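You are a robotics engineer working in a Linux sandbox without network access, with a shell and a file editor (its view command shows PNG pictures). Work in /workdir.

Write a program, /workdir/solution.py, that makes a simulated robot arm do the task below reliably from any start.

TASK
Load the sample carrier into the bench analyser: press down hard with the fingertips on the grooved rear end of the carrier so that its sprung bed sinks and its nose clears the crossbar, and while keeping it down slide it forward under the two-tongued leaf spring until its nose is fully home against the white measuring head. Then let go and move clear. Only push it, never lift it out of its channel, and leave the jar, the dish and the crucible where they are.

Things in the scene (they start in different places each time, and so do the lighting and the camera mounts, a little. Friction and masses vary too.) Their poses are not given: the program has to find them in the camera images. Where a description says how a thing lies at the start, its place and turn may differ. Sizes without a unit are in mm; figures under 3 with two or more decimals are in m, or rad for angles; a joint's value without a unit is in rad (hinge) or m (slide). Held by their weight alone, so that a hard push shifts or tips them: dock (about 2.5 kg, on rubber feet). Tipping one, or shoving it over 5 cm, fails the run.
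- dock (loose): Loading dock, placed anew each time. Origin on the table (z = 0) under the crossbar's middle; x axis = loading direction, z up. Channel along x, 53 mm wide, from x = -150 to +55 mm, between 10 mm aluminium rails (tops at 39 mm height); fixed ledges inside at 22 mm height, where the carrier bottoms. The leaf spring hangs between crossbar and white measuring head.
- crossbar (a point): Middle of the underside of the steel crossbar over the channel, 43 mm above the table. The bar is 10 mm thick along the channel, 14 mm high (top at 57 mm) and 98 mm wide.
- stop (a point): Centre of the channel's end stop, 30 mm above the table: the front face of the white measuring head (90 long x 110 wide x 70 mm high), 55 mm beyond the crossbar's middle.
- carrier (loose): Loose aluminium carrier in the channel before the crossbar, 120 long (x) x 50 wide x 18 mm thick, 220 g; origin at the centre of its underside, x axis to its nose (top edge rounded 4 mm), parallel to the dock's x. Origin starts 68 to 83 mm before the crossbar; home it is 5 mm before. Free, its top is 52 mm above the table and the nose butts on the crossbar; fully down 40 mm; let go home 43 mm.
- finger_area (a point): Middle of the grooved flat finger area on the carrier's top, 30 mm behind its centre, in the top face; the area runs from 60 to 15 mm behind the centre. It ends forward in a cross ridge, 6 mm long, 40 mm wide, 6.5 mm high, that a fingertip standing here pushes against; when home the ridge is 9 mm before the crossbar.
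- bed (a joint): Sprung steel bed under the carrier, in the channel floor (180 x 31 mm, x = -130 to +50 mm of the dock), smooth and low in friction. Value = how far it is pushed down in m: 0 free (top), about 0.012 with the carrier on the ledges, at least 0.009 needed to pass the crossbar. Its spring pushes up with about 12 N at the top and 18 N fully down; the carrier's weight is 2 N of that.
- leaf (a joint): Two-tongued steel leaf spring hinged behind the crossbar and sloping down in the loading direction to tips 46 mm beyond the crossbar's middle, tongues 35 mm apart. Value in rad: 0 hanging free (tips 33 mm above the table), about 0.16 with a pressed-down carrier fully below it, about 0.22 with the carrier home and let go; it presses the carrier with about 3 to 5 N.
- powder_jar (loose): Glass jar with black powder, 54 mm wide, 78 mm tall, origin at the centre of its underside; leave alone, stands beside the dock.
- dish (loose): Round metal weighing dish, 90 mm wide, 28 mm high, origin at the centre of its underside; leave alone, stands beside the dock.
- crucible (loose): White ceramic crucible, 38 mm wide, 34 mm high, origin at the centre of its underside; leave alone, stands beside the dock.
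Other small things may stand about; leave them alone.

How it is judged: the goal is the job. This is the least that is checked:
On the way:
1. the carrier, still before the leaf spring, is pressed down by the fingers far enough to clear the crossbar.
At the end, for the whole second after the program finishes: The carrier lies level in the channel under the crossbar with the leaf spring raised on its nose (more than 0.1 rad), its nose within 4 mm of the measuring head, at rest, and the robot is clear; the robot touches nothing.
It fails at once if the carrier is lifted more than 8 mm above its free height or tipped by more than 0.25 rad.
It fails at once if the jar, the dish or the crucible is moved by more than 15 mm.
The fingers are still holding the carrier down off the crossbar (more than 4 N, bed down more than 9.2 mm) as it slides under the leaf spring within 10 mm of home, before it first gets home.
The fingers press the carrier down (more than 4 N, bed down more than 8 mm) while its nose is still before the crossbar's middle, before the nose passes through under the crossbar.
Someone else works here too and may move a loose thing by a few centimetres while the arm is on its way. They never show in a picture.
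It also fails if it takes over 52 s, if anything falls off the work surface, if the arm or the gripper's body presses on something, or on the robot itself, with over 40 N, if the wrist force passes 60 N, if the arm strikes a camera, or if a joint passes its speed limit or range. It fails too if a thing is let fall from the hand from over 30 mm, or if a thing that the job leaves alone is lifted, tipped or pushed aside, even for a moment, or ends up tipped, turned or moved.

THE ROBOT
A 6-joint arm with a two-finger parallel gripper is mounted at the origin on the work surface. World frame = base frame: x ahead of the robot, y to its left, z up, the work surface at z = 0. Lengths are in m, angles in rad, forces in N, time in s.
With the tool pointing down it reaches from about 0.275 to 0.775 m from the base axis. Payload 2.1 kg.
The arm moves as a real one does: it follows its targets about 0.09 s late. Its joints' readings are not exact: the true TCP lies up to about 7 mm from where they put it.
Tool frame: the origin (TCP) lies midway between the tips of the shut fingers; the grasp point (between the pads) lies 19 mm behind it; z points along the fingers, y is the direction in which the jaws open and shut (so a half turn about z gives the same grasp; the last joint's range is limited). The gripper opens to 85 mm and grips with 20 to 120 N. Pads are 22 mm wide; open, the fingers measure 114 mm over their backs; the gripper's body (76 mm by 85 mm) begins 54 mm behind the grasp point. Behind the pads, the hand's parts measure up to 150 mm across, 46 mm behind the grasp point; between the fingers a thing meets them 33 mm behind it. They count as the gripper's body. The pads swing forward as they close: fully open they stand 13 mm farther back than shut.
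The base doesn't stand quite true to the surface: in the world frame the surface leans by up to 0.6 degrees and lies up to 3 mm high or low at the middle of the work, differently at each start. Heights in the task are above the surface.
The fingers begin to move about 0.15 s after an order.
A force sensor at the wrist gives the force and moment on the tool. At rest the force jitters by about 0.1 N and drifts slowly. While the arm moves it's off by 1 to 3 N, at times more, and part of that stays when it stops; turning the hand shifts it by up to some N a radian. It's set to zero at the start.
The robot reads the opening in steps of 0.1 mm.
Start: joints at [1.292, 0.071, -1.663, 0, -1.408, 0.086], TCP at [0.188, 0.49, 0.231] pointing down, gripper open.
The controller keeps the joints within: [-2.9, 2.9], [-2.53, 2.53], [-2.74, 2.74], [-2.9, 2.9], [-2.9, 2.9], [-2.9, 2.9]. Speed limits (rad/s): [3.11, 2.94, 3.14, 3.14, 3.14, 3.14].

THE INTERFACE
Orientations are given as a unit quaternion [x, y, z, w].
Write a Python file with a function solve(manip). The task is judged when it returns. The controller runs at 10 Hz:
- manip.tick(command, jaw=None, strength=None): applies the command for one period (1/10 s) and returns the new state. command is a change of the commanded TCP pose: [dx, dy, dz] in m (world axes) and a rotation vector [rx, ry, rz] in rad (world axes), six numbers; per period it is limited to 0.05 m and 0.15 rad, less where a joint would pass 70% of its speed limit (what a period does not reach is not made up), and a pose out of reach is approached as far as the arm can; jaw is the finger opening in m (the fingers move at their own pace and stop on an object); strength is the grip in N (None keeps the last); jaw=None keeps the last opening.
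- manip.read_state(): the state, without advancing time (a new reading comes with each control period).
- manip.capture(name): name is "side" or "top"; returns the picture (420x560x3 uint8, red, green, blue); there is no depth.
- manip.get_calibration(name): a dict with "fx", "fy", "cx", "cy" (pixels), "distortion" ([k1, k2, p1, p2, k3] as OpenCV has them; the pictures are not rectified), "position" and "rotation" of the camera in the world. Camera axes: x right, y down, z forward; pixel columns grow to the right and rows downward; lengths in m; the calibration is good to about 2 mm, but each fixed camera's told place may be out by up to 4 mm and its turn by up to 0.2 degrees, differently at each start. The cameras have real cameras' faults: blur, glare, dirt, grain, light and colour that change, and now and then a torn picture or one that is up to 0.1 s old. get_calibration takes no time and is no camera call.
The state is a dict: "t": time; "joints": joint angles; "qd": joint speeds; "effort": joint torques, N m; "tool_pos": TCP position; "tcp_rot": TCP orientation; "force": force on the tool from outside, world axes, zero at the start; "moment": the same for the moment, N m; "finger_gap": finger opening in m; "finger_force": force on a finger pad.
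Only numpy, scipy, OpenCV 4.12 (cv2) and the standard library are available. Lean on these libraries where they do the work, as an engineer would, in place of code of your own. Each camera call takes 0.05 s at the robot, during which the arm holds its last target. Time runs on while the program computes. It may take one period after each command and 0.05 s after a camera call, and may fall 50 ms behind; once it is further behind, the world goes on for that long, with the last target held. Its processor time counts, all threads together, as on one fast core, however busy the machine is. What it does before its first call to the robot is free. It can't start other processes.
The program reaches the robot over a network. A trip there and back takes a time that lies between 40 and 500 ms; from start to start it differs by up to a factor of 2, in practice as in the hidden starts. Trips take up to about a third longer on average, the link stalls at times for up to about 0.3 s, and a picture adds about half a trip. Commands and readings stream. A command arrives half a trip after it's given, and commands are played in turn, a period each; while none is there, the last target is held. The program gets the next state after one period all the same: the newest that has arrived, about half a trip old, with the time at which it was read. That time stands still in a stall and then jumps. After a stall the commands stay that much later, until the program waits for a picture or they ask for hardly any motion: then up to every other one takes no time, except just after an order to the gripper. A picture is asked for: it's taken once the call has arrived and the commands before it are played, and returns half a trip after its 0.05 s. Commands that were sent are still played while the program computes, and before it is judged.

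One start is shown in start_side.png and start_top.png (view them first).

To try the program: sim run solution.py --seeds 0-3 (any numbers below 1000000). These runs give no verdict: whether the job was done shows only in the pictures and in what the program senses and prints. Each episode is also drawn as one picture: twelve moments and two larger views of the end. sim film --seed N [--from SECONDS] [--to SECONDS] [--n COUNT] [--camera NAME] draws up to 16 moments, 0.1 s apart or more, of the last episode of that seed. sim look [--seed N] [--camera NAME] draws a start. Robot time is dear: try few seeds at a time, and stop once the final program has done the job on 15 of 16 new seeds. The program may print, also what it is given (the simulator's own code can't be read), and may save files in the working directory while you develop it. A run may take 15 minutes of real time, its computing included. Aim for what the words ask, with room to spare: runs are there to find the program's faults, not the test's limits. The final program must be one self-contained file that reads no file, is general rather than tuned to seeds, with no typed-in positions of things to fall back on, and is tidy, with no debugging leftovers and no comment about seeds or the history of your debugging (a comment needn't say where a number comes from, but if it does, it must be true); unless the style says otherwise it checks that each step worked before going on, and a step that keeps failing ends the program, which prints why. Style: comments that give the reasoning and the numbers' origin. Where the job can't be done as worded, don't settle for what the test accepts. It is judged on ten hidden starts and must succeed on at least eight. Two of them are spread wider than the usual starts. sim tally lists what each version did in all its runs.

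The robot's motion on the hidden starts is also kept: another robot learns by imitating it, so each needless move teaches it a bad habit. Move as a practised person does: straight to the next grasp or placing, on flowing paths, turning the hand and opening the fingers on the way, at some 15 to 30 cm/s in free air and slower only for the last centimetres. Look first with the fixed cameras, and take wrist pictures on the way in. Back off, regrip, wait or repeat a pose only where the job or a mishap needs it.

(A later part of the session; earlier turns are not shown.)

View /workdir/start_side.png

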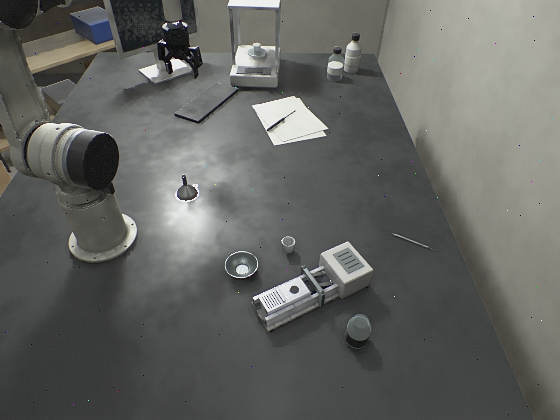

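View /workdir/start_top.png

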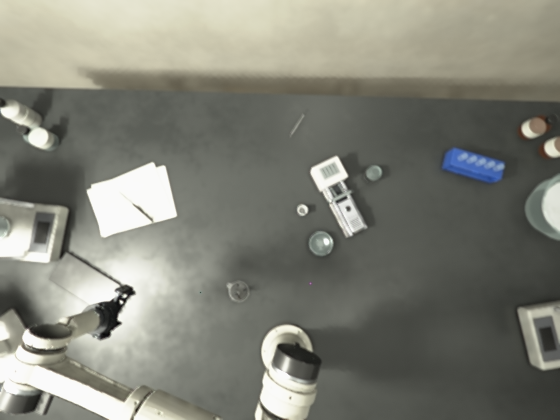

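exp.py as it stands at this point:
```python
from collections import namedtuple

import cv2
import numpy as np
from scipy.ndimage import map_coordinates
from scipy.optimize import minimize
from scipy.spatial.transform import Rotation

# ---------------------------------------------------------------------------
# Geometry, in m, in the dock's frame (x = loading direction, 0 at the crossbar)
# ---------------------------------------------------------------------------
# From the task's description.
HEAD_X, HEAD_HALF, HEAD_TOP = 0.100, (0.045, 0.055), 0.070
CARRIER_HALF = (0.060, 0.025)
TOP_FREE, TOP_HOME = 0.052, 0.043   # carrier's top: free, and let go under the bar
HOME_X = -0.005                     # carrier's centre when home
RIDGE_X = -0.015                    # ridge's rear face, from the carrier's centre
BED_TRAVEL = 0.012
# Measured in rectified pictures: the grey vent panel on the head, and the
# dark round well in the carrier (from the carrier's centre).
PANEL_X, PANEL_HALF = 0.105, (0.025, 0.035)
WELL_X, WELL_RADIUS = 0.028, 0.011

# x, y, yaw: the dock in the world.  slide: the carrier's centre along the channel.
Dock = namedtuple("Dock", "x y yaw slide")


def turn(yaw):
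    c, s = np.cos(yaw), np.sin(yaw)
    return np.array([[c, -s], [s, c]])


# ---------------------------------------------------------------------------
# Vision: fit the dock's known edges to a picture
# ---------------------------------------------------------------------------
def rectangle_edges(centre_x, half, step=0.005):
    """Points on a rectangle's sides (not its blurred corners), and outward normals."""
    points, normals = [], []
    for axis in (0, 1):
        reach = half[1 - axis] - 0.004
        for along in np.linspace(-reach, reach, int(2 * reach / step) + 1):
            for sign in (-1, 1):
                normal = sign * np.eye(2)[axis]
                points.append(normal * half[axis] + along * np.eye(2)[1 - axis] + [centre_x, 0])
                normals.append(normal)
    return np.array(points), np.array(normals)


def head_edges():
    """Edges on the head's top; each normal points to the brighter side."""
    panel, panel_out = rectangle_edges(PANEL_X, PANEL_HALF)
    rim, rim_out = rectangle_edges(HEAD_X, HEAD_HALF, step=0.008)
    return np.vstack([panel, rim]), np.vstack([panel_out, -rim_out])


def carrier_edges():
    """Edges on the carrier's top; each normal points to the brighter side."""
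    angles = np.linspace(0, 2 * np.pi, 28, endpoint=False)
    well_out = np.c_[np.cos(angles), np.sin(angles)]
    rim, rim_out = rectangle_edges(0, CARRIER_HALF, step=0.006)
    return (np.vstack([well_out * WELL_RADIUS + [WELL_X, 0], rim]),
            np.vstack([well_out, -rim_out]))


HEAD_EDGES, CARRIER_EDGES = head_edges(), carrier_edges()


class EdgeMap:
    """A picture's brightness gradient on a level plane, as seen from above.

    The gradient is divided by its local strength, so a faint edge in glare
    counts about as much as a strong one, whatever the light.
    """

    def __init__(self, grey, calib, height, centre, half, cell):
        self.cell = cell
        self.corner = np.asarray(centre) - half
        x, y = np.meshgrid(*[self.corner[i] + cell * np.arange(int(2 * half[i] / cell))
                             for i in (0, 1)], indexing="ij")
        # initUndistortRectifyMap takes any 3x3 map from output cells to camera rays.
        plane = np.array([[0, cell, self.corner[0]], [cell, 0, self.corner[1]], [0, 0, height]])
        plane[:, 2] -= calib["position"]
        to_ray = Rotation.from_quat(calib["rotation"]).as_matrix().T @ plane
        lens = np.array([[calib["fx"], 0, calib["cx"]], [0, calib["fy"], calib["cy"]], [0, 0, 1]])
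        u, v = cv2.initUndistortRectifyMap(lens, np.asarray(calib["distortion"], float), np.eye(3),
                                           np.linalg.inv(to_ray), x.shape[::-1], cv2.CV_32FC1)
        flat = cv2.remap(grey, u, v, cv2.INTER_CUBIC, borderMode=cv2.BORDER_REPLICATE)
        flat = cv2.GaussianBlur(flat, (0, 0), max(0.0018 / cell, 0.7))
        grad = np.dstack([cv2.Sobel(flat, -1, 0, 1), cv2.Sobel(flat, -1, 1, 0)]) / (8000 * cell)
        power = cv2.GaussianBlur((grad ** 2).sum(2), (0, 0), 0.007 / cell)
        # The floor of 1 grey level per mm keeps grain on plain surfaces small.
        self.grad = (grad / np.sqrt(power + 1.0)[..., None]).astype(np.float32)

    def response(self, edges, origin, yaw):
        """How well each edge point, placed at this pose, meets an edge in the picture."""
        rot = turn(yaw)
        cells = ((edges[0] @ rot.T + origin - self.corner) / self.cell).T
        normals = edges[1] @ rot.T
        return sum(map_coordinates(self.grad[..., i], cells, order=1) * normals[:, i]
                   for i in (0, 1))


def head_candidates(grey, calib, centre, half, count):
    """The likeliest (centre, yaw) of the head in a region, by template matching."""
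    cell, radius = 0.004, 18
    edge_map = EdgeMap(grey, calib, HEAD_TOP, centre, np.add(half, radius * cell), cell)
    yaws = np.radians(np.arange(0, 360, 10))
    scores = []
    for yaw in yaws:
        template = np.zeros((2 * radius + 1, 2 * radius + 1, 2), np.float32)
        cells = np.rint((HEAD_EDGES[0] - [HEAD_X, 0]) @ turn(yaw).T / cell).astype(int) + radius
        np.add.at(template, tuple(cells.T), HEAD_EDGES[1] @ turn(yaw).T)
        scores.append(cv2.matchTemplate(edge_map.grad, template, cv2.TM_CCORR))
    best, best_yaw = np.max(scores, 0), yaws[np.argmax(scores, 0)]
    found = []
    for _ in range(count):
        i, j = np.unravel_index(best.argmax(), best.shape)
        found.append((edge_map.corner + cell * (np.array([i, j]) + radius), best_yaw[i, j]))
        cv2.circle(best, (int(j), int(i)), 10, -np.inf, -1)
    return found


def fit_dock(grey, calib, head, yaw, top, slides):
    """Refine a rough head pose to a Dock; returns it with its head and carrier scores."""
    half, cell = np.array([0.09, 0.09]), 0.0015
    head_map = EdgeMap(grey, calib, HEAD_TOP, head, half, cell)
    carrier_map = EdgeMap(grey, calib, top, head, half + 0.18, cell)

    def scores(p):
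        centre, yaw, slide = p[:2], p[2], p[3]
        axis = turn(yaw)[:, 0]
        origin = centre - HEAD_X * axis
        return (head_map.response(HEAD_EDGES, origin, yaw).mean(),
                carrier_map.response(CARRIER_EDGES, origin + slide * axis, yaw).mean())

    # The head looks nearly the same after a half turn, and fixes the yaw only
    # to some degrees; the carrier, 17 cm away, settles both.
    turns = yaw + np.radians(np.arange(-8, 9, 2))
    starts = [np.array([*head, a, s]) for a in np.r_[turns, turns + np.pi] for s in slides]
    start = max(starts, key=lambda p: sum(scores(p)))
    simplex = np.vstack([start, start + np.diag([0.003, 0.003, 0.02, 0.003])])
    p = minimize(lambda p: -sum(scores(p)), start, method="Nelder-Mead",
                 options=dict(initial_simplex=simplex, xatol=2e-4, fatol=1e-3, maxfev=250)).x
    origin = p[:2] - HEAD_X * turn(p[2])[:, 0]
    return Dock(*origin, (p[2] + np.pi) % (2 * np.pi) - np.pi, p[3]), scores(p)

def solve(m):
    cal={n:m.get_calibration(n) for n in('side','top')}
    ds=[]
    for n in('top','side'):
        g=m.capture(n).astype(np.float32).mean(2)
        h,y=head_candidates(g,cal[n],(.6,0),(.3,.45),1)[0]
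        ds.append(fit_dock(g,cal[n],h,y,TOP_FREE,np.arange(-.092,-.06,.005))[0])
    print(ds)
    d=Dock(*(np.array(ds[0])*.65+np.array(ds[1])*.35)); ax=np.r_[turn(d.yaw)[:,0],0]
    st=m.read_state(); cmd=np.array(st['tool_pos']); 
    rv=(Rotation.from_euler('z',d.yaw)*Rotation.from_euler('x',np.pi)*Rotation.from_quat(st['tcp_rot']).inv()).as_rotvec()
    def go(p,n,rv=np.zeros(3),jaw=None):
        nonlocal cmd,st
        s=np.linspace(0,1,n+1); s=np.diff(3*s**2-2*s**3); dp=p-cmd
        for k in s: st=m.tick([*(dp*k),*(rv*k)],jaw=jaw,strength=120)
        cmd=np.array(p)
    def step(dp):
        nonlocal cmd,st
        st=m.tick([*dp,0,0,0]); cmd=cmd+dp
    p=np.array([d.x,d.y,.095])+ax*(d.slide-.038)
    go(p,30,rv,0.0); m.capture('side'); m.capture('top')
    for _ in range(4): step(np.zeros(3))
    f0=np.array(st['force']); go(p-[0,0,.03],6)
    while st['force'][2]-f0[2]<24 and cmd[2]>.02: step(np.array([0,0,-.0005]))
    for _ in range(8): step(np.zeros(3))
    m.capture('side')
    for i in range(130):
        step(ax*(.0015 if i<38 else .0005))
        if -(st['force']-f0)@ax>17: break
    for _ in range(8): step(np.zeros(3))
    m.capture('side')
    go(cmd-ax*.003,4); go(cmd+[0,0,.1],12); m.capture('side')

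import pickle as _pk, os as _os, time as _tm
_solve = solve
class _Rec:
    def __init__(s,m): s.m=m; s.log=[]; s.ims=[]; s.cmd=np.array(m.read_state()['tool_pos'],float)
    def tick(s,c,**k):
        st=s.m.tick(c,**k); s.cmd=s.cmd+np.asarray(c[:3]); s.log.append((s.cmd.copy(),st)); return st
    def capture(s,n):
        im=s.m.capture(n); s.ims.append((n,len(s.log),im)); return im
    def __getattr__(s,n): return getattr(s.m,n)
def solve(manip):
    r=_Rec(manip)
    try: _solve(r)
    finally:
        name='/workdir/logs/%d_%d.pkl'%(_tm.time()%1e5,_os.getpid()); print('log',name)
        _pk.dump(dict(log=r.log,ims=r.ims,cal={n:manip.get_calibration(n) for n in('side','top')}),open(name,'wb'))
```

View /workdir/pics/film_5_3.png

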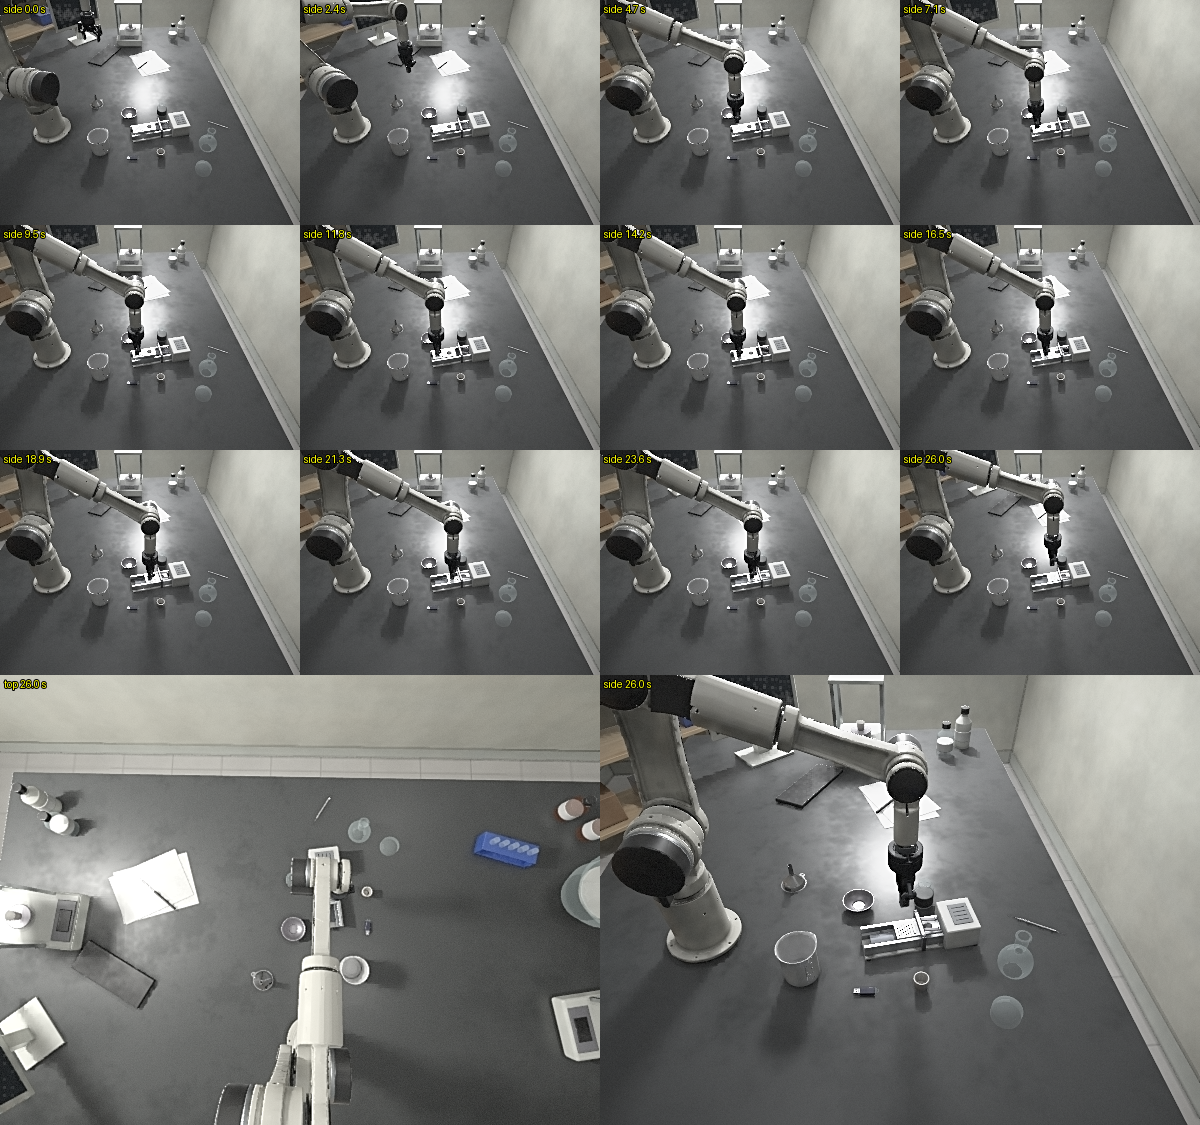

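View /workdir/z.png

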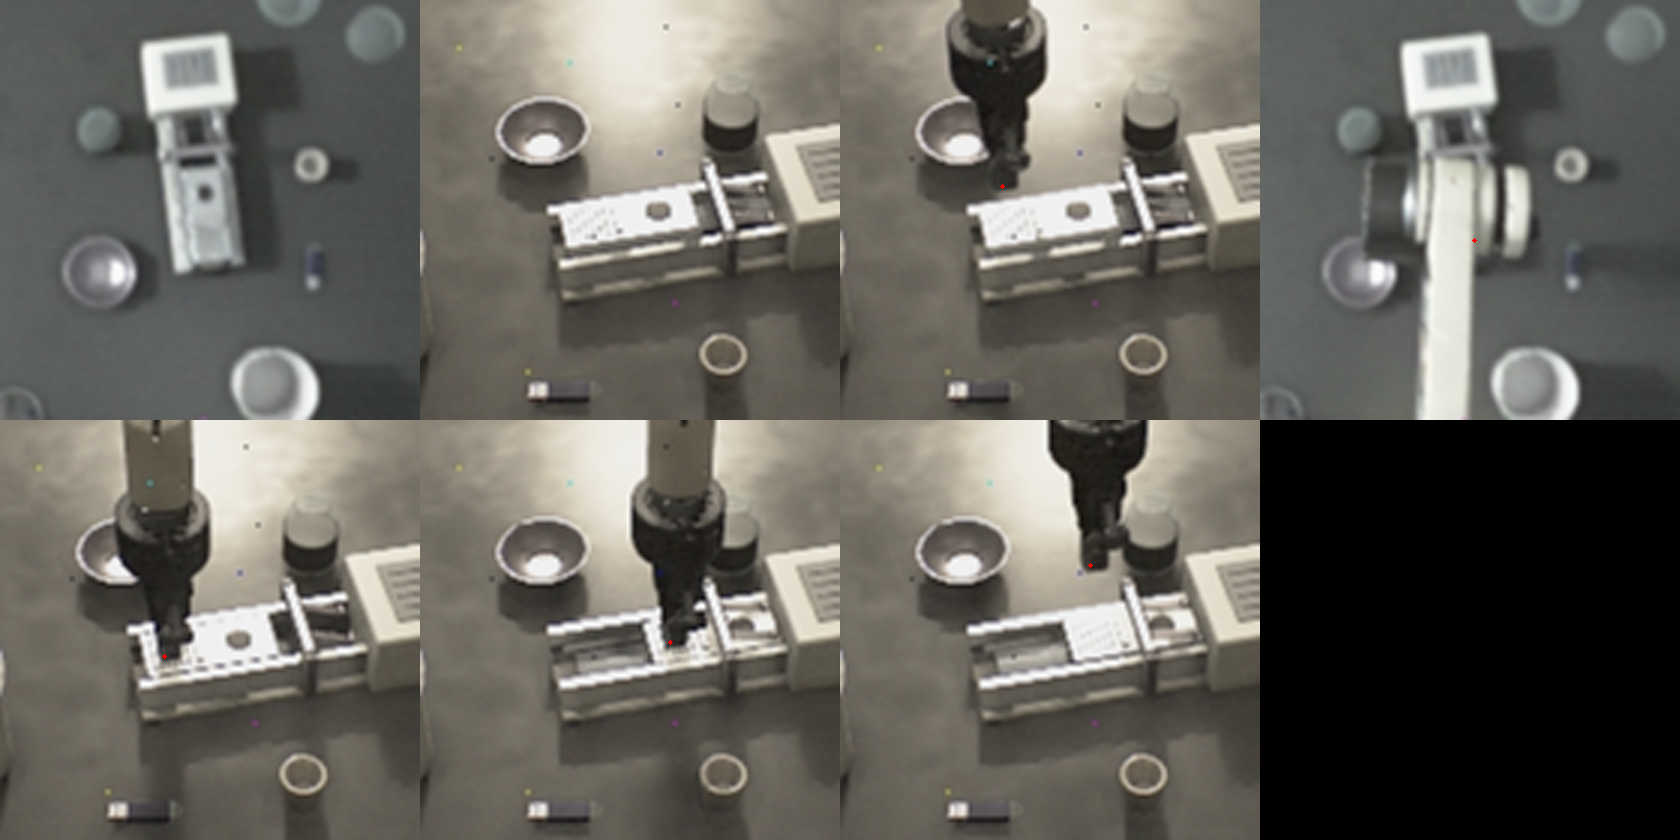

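```bash
cd /workdir; cat > solution.py <<'E'
"""Load the sample carrier into the bench analyser.

Find the dock with the two fixed cameras, bring the shut fingertips over the
carrier's grooves, look once more in case the dock was moved, press the carrier
down, slide it home, lift off, and check the result in a last picture.
Lengths are in m, angles in rad, forces in N.
"""
from collections import namedtuple

import cv2
import numpy as np
from scipy.ndimage import map_coordinates
from scipy.optimize import minimize
from scipy.spatial.transform import Rotation

# ---------------------------------------------------------------------------
# Geometry, in the dock's frame (x = loading direction, 0 at the crossbar)
# ---------------------------------------------------------------------------
# From the task's description.
HEAD_X, HEAD_HALF, HEAD_TOP = 0.100, (0.045, 0.055), 0.070
CARRIER_HALF = (0.060, 0.025)
TOP_FREE, TOP_HOME = 0.052, 0.043  # carrier's top: free, and let go under the bar
HOME_X = -0.005                    # carrier's centre when home
BED_TRAVEL = 0.012
# Measured in rectified pictures: the grey vent panel on the head, and the
# dark round well in the carrier (from the carrier's centre).
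PANEL_X, PANEL_HALF = 0.105, (0.025, 0.035)
WELL_X, WELL_RADIUS = 0.028, 0.011

# The grooves run from 60 to 15 mm behind the carrier's centre.  Aiming the
# 22 mm wide pads at their middle leaves 11 mm either way for camera and arm errors.
FINGER_X = -0.038
# Height errors add up to 13 mm: arm 7, surface 3, and its lean about 3.
HEIGHT_DOUBT = 0.013
# The last look is taken here: above the ridge even with that error, yet so
# near that the arm is no longer "on its way" afterwards.
HOVER_Z = 0.085

PERIOD = 0.1
ATTEMPTS = 3
UP = np.array([0.0, 0.0, 1.0])

# x, y, yaw: the dock in the world.  slide: the carrier's centre along the channel.
Dock = namedtuple("Dock", "x y yaw slide")


class StepFailed(Exception):
    """A step did not work; the message says why."""


def turn(yaw):
    c, s = np.cos(yaw), np.sin(yaw)
    return np.array([[c, -s], [s, c]])


def wrap(angle):
    return (angle + np.pi) % (2 * np.pi) - np.pi


def loading_direction(dock):
    return np.array([np.cos(dock.yaw), np.sin(dock.yaw), 0.0])


def over_grooves(dock, z):
    return np.array([dock.x, dock.y, z]) + (dock.slide + FINGER_X) * loading_direction(dock)


def difference(a, b):
    """a - b for two Docks, as an array."""
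    return np.array([a.x - b.x, a.y - b.y, wrap(a.yaw - b.yaw), a.slide - b.slide])


# ---------------------------------------------------------------------------
# Vision: fit the dock's known edges to a picture
# ---------------------------------------------------------------------------
def rectangle_edges(centre_x, half, step):
    """Points on a rectangle's sides (not its blurred corners), and outward normals."""
    points, normals = [], []
    for axis in (0, 1):
        reach = half[1 - axis] - 0.004
        for along in np.linspace(-reach, reach, int(2 * reach / step) + 1):
            for sign in (-1, 1):
                normal = sign * np.eye(2)[axis]
                points.append(normal * half[axis] + along * np.eye(2)[1 - axis] + [centre_x, 0])
                normals.append(normal)
    return np.array(points), np.array(normals)


def head_edges():
    """Edges on the head's top; each normal points to the brighter side."""
    panel, panel_out = rectangle_edges(PANEL_X, PANEL_HALF, step=0.005)
    rim, rim_out = rectangle_edges(HEAD_X, HEAD_HALF, step=0.008)
    return np.vstack([panel, rim]), np.vstack([panel_out, -rim_out])


def carrier_edges():
    """Edges on the carrier's top; each normal points to the brighter side."""
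    angles = np.linspace(0, 2 * np.pi, 28, endpoint=False)
    well_out = np.c_[np.cos(angles), np.sin(angles)]
    rim, rim_out = rectangle_edges(0, CARRIER_HALF, step=0.006)
    return (np.vstack([well_out * WELL_RADIUS + [WELL_X, 0], rim]),
            np.vstack([well_out, -rim_out]))


HEAD_EDGES, CARRIER_EDGES = head_edges(), carrier_edges()


class EdgeMap:
    """A picture's brightness gradient on a level plane, indexed [world x, world y].

    The gradient is divided by its local strength, so a faint edge in glare
    counts about as much as a strong one, whatever the light.
    """

    def __init__(self, grey, calib, height, centre, half, cell):
        self.cell = cell
        self.corner = np.subtract(centre, half)
        rows, columns = (int(2 * h / cell) for h in half)
        # initUndistortRectifyMap accepts any 3x3 map from output cells to camera rays.
        plane = np.array([[0, cell, self.corner[0]], [cell, 0, self.corner[1]], [0, 0, height]])
        plane[:, 2] -= calib["position"]
        to_ray = Rotation.from_quat(calib["rotation"]).as_matrix().T @ plane
        lens = np.array([[calib["fx"], 0, calib["cx"]], [0, calib["fy"], calib["cy"]], [0, 0, 1]])
        u, v = cv2.initUndistortRectifyMap(lens, np.asarray(calib["distortion"], float), np.eye(3),
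                                           np.linalg.inv(to_ray), (columns, rows), cv2.CV_32FC1)
        flat = cv2.remap(grey, u, v, cv2.INTER_CUBIC, borderMode=cv2.BORDER_REPLICATE)
        # A pixel covers 3 to 4 mm of the bench; smooth by half of that.
        flat = cv2.GaussianBlur(flat, (0, 0), max(0.0018 / cell, 0.7))
        # In grey levels per mm (Sobel's kernel weighs 8 per cell).
        grad = np.dstack([cv2.Sobel(flat, -1, 0, 1), cv2.Sobel(flat, -1, 1, 0)]) / (8000 * cell)
        power = cv2.GaussianBlur((grad ** 2).sum(2), (0, 0), 0.007 / cell)
        # The floor of 1 level per mm keeps the grain on plain surfaces small.
        self.grad = (grad / np.sqrt(power + 1.0)[..., None]).astype(np.float32)

    def score(self, edges, origin, yaw):
        """How well the edges, placed at this pose, meet edges in the picture."""
        rot = turn(yaw)
        cells = ((edges[0] @ rot.T + origin - self.corner) / self.cell).T
        normals = edges[1] @ rot.T
        return sum(map_coordinates(self.grad[..., i], cells, order=1) * normals[:, i]
                   for i in (0, 1)).mean()


def head_candidates(grey, calib, centre, half, count=3):
    """The likeliest (centre, yaw) of the head in a region, by template matching."""
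    cell, radius = 0.004, 18  # 18 cells hold the head's half diagonal of 71 mm
    edge_map = EdgeMap(grey, calib, HEAD_TOP, centre, np.add(half, radius * cell), cell)
    yaws = np.radians(np.arange(0, 360, 10))
    scores = []
    for yaw in yaws:
        template = np.zeros((2 * radius + 1, 2 * radius + 1, 2), np.float32)
        cells = np.rint((HEAD_EDGES[0] - [HEAD_X, 0]) @ turn(yaw).T / cell).astype(int) + radius
        np.add.at(template, tuple(cells.T), HEAD_EDGES[1] @ turn(yaw).T)
        scores.append(cv2.matchTemplate(edge_map.grad, template, cv2.TM_CCORR))
    best, best_yaw = np.max(scores, 0), yaws[np.argmax(scores, 0)]
    for _ in range(count):
        i, j = np.unravel_index(best.argmax(), best.shape)
        yield edge_map.corner + cell * (np.array([i, j]) + radius), best_yaw[i, j]
        cv2.circle(best, (int(j), int(i)), 5, float(best.min()), -1)


def fit_dock(grey, calib, head, yaw, entered):
    """Refine a rough pose of the head to a Dock; returns it and its score.

    entered: the carrier's nose is under the crossbar, so it lies lower and farther in.
    """
    top, first, last = (TOP_HOME, -0.065, 0.0) if entered else (TOP_FREE, -0.100, -0.060)
    head_map = EdgeMap(grey, calib, HEAD_TOP, head, (0.09, 0.09), 0.0015)
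    carrier_map = EdgeMap(grey, calib, top, head, (0.27, 0.27), 0.0015)

    def cost(p):
        axis = turn(p[2])[:, 0]
        origin = p[:2] - HEAD_X * axis
        return -(head_map.score(HEAD_EDGES, origin, p[2])
                 + carrier_map.score(CARRIER_EDGES, origin + p[3] * axis, p[2]))

    # The head looks nearly the same after a half turn, and fixes the yaw only
    # to some degrees; the carrier, on its long lever, settles both.
    yaws = yaw + np.radians(np.arange(-8, 9, 2))
    start = min((np.array([*head, a, s]) for a in np.r_[yaws, yaws + np.pi]
                 for s in np.arange(first, last, 0.005)), key=cost)
    simplex = np.vstack([start, start + np.diag([0.003, 0.003, 0.02, 0.003])])
    fit = minimize(cost, start, method="Nelder-Mead",
                   options=dict(initial_simplex=simplex, xatol=2e-4, fatol=1e-3, maxfev=250))
    origin = fit.x[:2] - HEAD_X * turn(fit.x[2])[:, 0]
    return Dock(*origin, wrap(fit.x[2]), fit.x[3]), -fit.fun


class Eyes:
    """Finds the dock with both cameras, then follows it with the side camera.

    The arm hides the dock from the top camera once it is over it.
    """

    # In practice pictures true fits scored 1.75 or more, other things 1.25 or less.
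    MIN_SCORE = 1.5
    PICTURES = 4  # tries, as a picture may be torn or dazzled

    def __init__(self, manip):
        self.manip = manip
        self.side_error = np.zeros(4)

    def find(self, camera, near=None, entered=False):
        """The dock in a new picture, or None."""
        grey = self.manip.capture(camera).astype(np.float32).mean(2)
        calib = self.manip.get_calibration(camera)
        if near is None:
            centre, half = (0.55, 0.0), (0.35, 0.55)  # all the arm reaches ahead of it
        else:
            centre, half = (near.x, near.y) + HEAD_X * loading_direction(near)[:2], (0.1, 0.1)
        for head, yaw in head_candidates(grey, calib, centre, half):
            dock, score = fit_dock(grey, calib, head, yaw, entered)
            print("DBG", camera, np.round(dock, 4), round(score, 2))
            if score > self.MIN_SCORE:
                return dock
        return None

    def survey(self):
        """The dock from both cameras, which must agree within their stated errors."""
        for _ in range(self.PICTURES):
            top = self.find("top")
            side = self.find("side", near=top)
            if top is None or side is None:
                continue
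            gap = difference(top, side)
            if np.all(np.abs(gap) < [0.025, 0.025, 0.04, 0.005]):
                # The slanted side view turns height errors into place errors, so it
                # counts less for the place; it is the sharper one for the rest.
                self.side_error = -gap * [0.65, 0.65, 0.5, 0.35]
                return Dock(*(side - self.side_error))
        raise StepFailed("the two cameras do not show the dock in the same place")

    def follow(self, dock, entered=False):
        """The dock as it stands now, at most some centimetres from where it was."""
        for _ in range(self.PICTURES):
            side = self.find("side", near=dock, entered=entered)
            if side is not None:
                return Dock(*(side - self.side_error))
        raise StepFailed("the side camera has lost the dock")


# ---------------------------------------------------------------------------
# Motion
# ---------------------------------------------------------------------------
class Arm:
    """Keeps the commanded pose, the newest reading, and the delay between the two."""

    def __init__(self, manip):
        self.manip = manip
        self.state = manip.read_state()
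        self.target = np.array(self.state["tool_pos"], float)
        self.attitude = Rotation.from_quat(self.state["tcp_rot"])
        self.force_zero = np.zeros(3)
        self.fresh = True  # False while the link stalls and readings repeat
        self.lag = 0.8     # s from a command to its reading; the worst case until measured

    @property
    def position(self):
        return np.asarray(self.state["tool_pos"])

    @property
    def force(self):
        return np.asarray(self.state["force"]) - self.force_zero

    def tare(self):
        self.state = self.manip.read_state()
        self.force_zero = np.array(self.state["force"], float)

    def step(self, move, spin=(0.0, 0.0, 0.0)):
        # The fingers stay shut, and firmly, so that they act as one stiff pusher.
        state = self.manip.tick([*move, *spin], jaw=0.0, strength=120.0)
        self.fresh = state["t"] > self.state["t"]
        self.state = state
        self.target = self.target + move
        self.attitude = Rotation.from_rotvec(spin) * self.attitude

    def glide(self, via, goal, speed, yaw=None):
        """Move on a smooth curve that heads for `via` and ends at `goal`.

        With a yaw, the hand turns on the way to point down with the jaws across
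        that direction: both pads then meet the ridge edge-on, and the hand is
        narrow towards the crossbar and the head.
        """
        u = np.linspace(0, 1, 100)[:, None]
        curve = (1 - u) ** 2 * self.target + 2 * u * (1 - u) * via + u ** 2 * goal
        arc = np.r_[0, np.cumsum(np.linalg.norm(np.diff(curve, axis=0), axis=1))]
        spin = np.zeros(3)
        if yaw is not None:
            spin = (Rotation.from_euler("xz", [np.pi, yaw]) * self.attitude.inv()).as_rotvec()
        # A steady pace (turning at 1 rad/s at most), eased in and out over 0.6 s.
        ticks = int(np.ceil(max(arc[-1] / speed, np.linalg.norm(spin), PERIOD) / PERIOD))
        pace = np.convolve(np.ones(ticks), np.hanning(8)[1:-1])
        pace /= pace.sum()
        points = np.column_stack([np.interp(np.cumsum(pace) * arc[-1], arc, c) for c in curve.T])
        lags = []
        for i, (point, share) in enumerate(zip(points, pace)):
            self.step(point - self.target, share * spin)
            # The path point nearest to the reading tells how old its command is.
            seen = np.linalg.norm(points - self.position, axis=1).argmin()
            if seen >= 3:
                lags.append((i - seen) * PERIOD)
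        if len(lags) >= 10:
            self.lag = max(np.mean(lags), 2 * PERIOD)


def easing_speed(room, creep, top, elapsed):
    """Speed that builds up over 0.4 s and dies down to a creep as `room` runs out."""
    return np.clip(room / 0.25, creep, max(creep, top * min(1.0, (elapsed + PERIOD) / 0.4)))


# ---------------------------------------------------------------------------
# The job
# ---------------------------------------------------------------------------
def approach(arm, eyes, dock):
    """Hover over the grooves; returns the dock once a picture confirms its place."""
    # Curving down from 20 cm keeps the fingers well above the 78 mm jar until
    # they are over the dock.
    arm.glide(over_grooves(dock, 0.20), over_grooves(dock, HOVER_Z), 0.28, dock.yaw)
    for _ in range(ATTEMPTS + 1):
        seen = eyes.follow(dock)
        goal = over_grooves(seen, HOVER_Z)
        if np.linalg.norm(goal - arm.target) < 0.003 and abs(wrap(seen.yaw - dock.yaw)) < 0.03:
            return seen
        print("the dock has been moved; following it")
        dock = seen
        arm.glide((arm.target + goal) / 2, goal, 0.15, dock.yaw)
    raise StepFailed("the dock does not stay in one place")


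def press_down(arm):
    """Press the carrier onto the ledges; returns the fingertips' height there.

    The arm is stiff (16 N/mm measured) and its readings are late, so it must
    meet the ledges at a creep.  They lie a bed's travel below the first touch,
    so it is always safe to command that far below the last free reading.
    """
    touch_force = 4.0    # the spring pushes back with about 10 N from the first touch
    bottom_force = 20.0  # and with about 16 N fully down; more is the ledges
    creep = min(0.0005 / arm.lag, 0.002)  # at most 0.5 mm, or 8 N, is under way unseen
    arm.tare()
    free_z, touched = arm.position[2], False
    for tick in range(120):
        z, load = arm.position[2], arm.force[2]
        touched = load > touch_force
        if not touched:
            free_z = z
        depth = free_z - z
        if load > bottom_force and depth > BED_TRAVEL - 0.001:
            return z
        if load > bottom_force + 10:
            raise StepFailed(f"met something hard after only {depth * 1000:.1f} mm of give")
        if free_z < TOP_FREE - HEIGHT_DOUBT - 0.002 or depth > BED_TRAVEL + 0.008:
            break
        safe_z = min(free_z, TOP_FREE + HEIGHT_DOUBT) - BED_TRAVEL - 0.0005
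        speed = easing_speed(arm.target[2] - safe_z, creep, 0.06, tick * PERIOD)
        if not arm.fresh and arm.target[2] - speed * PERIOD < safe_z:
            speed = 0.0
        arm.step(-UP * speed * PERIOD)
    raise StepFailed("did not feel the carrier sink onto the ledges")


def slide_home(arm, dock, ledge_z):
    """Slide the pressed-down carrier forward until the head stops it."""
    ahead = loading_direction(dock)
    home = arm.target @ ahead + HOME_X - dock.slide
    # The pictures give the travel to about 1.5 mm; creep from 2 mm short of it.
    # Along the channel the arm yields at 6 N/mm (measured), so the 1.2 mm that
    # are under way unseen add about 7 N: far too little to shift the dock.
    creep = min(0.0012 / arm.lag, 0.005)
    # The spring lifts the arm about 0.9 mm above its target, so the carrier rides
    # some 0.6 mm above the ledges.  A lean of 0.6 degrees (0.8 mm over the travel)
    # then neither jams it on them nor lets it near the crossbar, 3 mm above.
    hold_z = ledge_z - 0.0003
    drags = []
    for tick in range(200):
        to_go, push = home - arm.position @ ahead, -arm.force @ ahead
        if tick * PERIOD > arm.lag + 0.2:  # earlier readings still show the press
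            if arm.position[2] > ledge_z + 0.002:
                raise StepFailed("the carrier did not stay down")
            if to_go > 0.004 and push > 22.0:
                raise StepFailed(f"the carrier jams {to_go * 1000:.0f} mm short of home")
            if arm.force[2] > 24.0 and arm.fresh:
                hold_z += 0.00003 / arm.lag  # riding on the ledges: ease off
            # The drag with the leaf spring on the nose is the level the stop rises from.
            if to_go > 0.004 or not drags:
                drags.append(push)
            elif push > np.median(drags[-4:]) + 4.0:
                print("DBG stop", round(to_go * 1000, 1), np.round(drags[-4:], 1), round(push, 1), arm.lag)
                return
        # Fingertips that slip on the grooves are caught by the ridge within 25 mm.
        if to_go < -0.030:
            break
        room = home - 0.002 - arm.target @ ahead
        speed = easing_speed(room, creep, 0.05, tick * PERIOD)
        if not arm.fresh and room < speed * PERIOD:
            speed = 0.0
        arm.step(ahead * speed * PERIOD + UP * (hold_z - arm.target[2]))
    raise StepFailed("did not feel the carrier reach the head")


def lift_off(arm, dock):
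    """Rise straight off the carrier, so as not to drag it, then curve back out of the view."""
    ahead = loading_direction(dock)
    # Take the wind-up out of the arm, or it would spring forward as it comes free.
    arm.step(ahead * np.clip((arm.position - arm.target) @ ahead, -0.03, 0.0) + UP * 0.001)
    arm.glide(arm.target + UP * 0.08, arm.target + UP * 0.12 - ahead * 0.05, 0.2)


def load_carrier(arm, eyes):
    dock = eyes.survey()
    ledge_z, problem = None, None
    for _ in range(ATTEMPTS):
        # The nose is under the crossbar once it has passed the bar's near face.
        if dock.slide + CARRIER_HALF[0] < -0.003:
            dock = approach(arm, eyes, dock)
        try:
            ledge_z = press_down(arm)
            slide_home(arm, dock, ledge_z)
        except StepFailed as error:
            problem = str(error)
        lift_off(arm, dock)
        dock = eyes.follow(dock, entered=True)
        print("DBG final", dock.slide - HOME_X, problem)
        return


def solve(manip):
    try:
        load_carrier(Arm(manip), Eyes(manip))
    except StepFailed as error:
        print("giving up:", error)
E
cat solution.py rec.py > exp.py; sim run exp.py --seeds 0-2
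```

```text
seed 0: ran (15.96 s, 0.24 s of it while the program computed)
  peaks (forces smoothed over 0.04 s; joint_speed as a share of its limit): {'wrist_N': 25.76, 'joint_speed': 0.19}
  printed:
    DBG top [ 0.6501 -0.0692 -0.8218 -0.0726] 2.56
    DBG side [ 0.6463 -0.0688 -0.8329 -0.0737] 3.36
    DBG side [ 0.6463 -0.0688 -0.8328 -0.0738] 3.33
    DBG stop -7.5 [6.8 6.4 6.6 6.4] 11.7 0.3
    DBG side [ 0.6465 -0.0686 -0.8337 -0.0067] 2.49
    DBG final -0.0012849224020755915 None
    log /workdir/logs/18047_5629.pkl
seed 1: ran (18.73 s, 0.37 s of it while the program computed)
  peaks (forces smoothed over 0.04 s; joint_speed as a share of its limit): {'wrist_N': 28.19, 'joint_speed': 0.21}
  printed:
    DBG top [ 0.5444  0.114   0.7633 -0.0784] 2.72
    DBG side [ 0.5477  0.1024  0.7533 -0.0779] 2.71
    DBG side [ 0.5478  0.1022  0.757  -0.078 ] 2.63
    DBG stop -11.2 [7.2 7.5 7.6 7.6] 12.8 0.4000000000000001
    DBG side [ 0.5487  0.1014  0.7624 -0.0035] 1.86
    DBG final 0.0013465170969410743 None
    log /workdir/logs/18055_5627.pkl
seed 2: ran (16.87 s, 0.38 s of it while the program computed)
  peaks (forces smoothed over 0.04 s; joint_speed as a share of its limit): {'wrist_N': 27.28, 'joint_speed': 0.2}
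  printed:
    DBG top [ 0.6517 -0.1286 -0.6918 -0.0747] 2.43
    DBG side [ 0.6508 -0.1261 -0.6996 -0.0752] 3.19
    DBG side [ 0.6508 -0.1261 -0.6988 -0.0753] 3.18
    DBG stop -6.2 [7.2 7.  6.9 7.1] 12.5 0.30000000000000004
    DBG side [ 0.6507 -0.1262 -0.6977 -0.0057] 2.35
    DBG final -0.0005191942161999223 None
    log /workdir/logs/18050_5630.pkl
seed 0 drawn, picture: /workdir/pics/film_8_0.png
seed 1 drawn, picture: /workdir/pics/film_8_1.png
seed 2 drawn, picture: /workdir/pics/film_8_2.png
3 run
```

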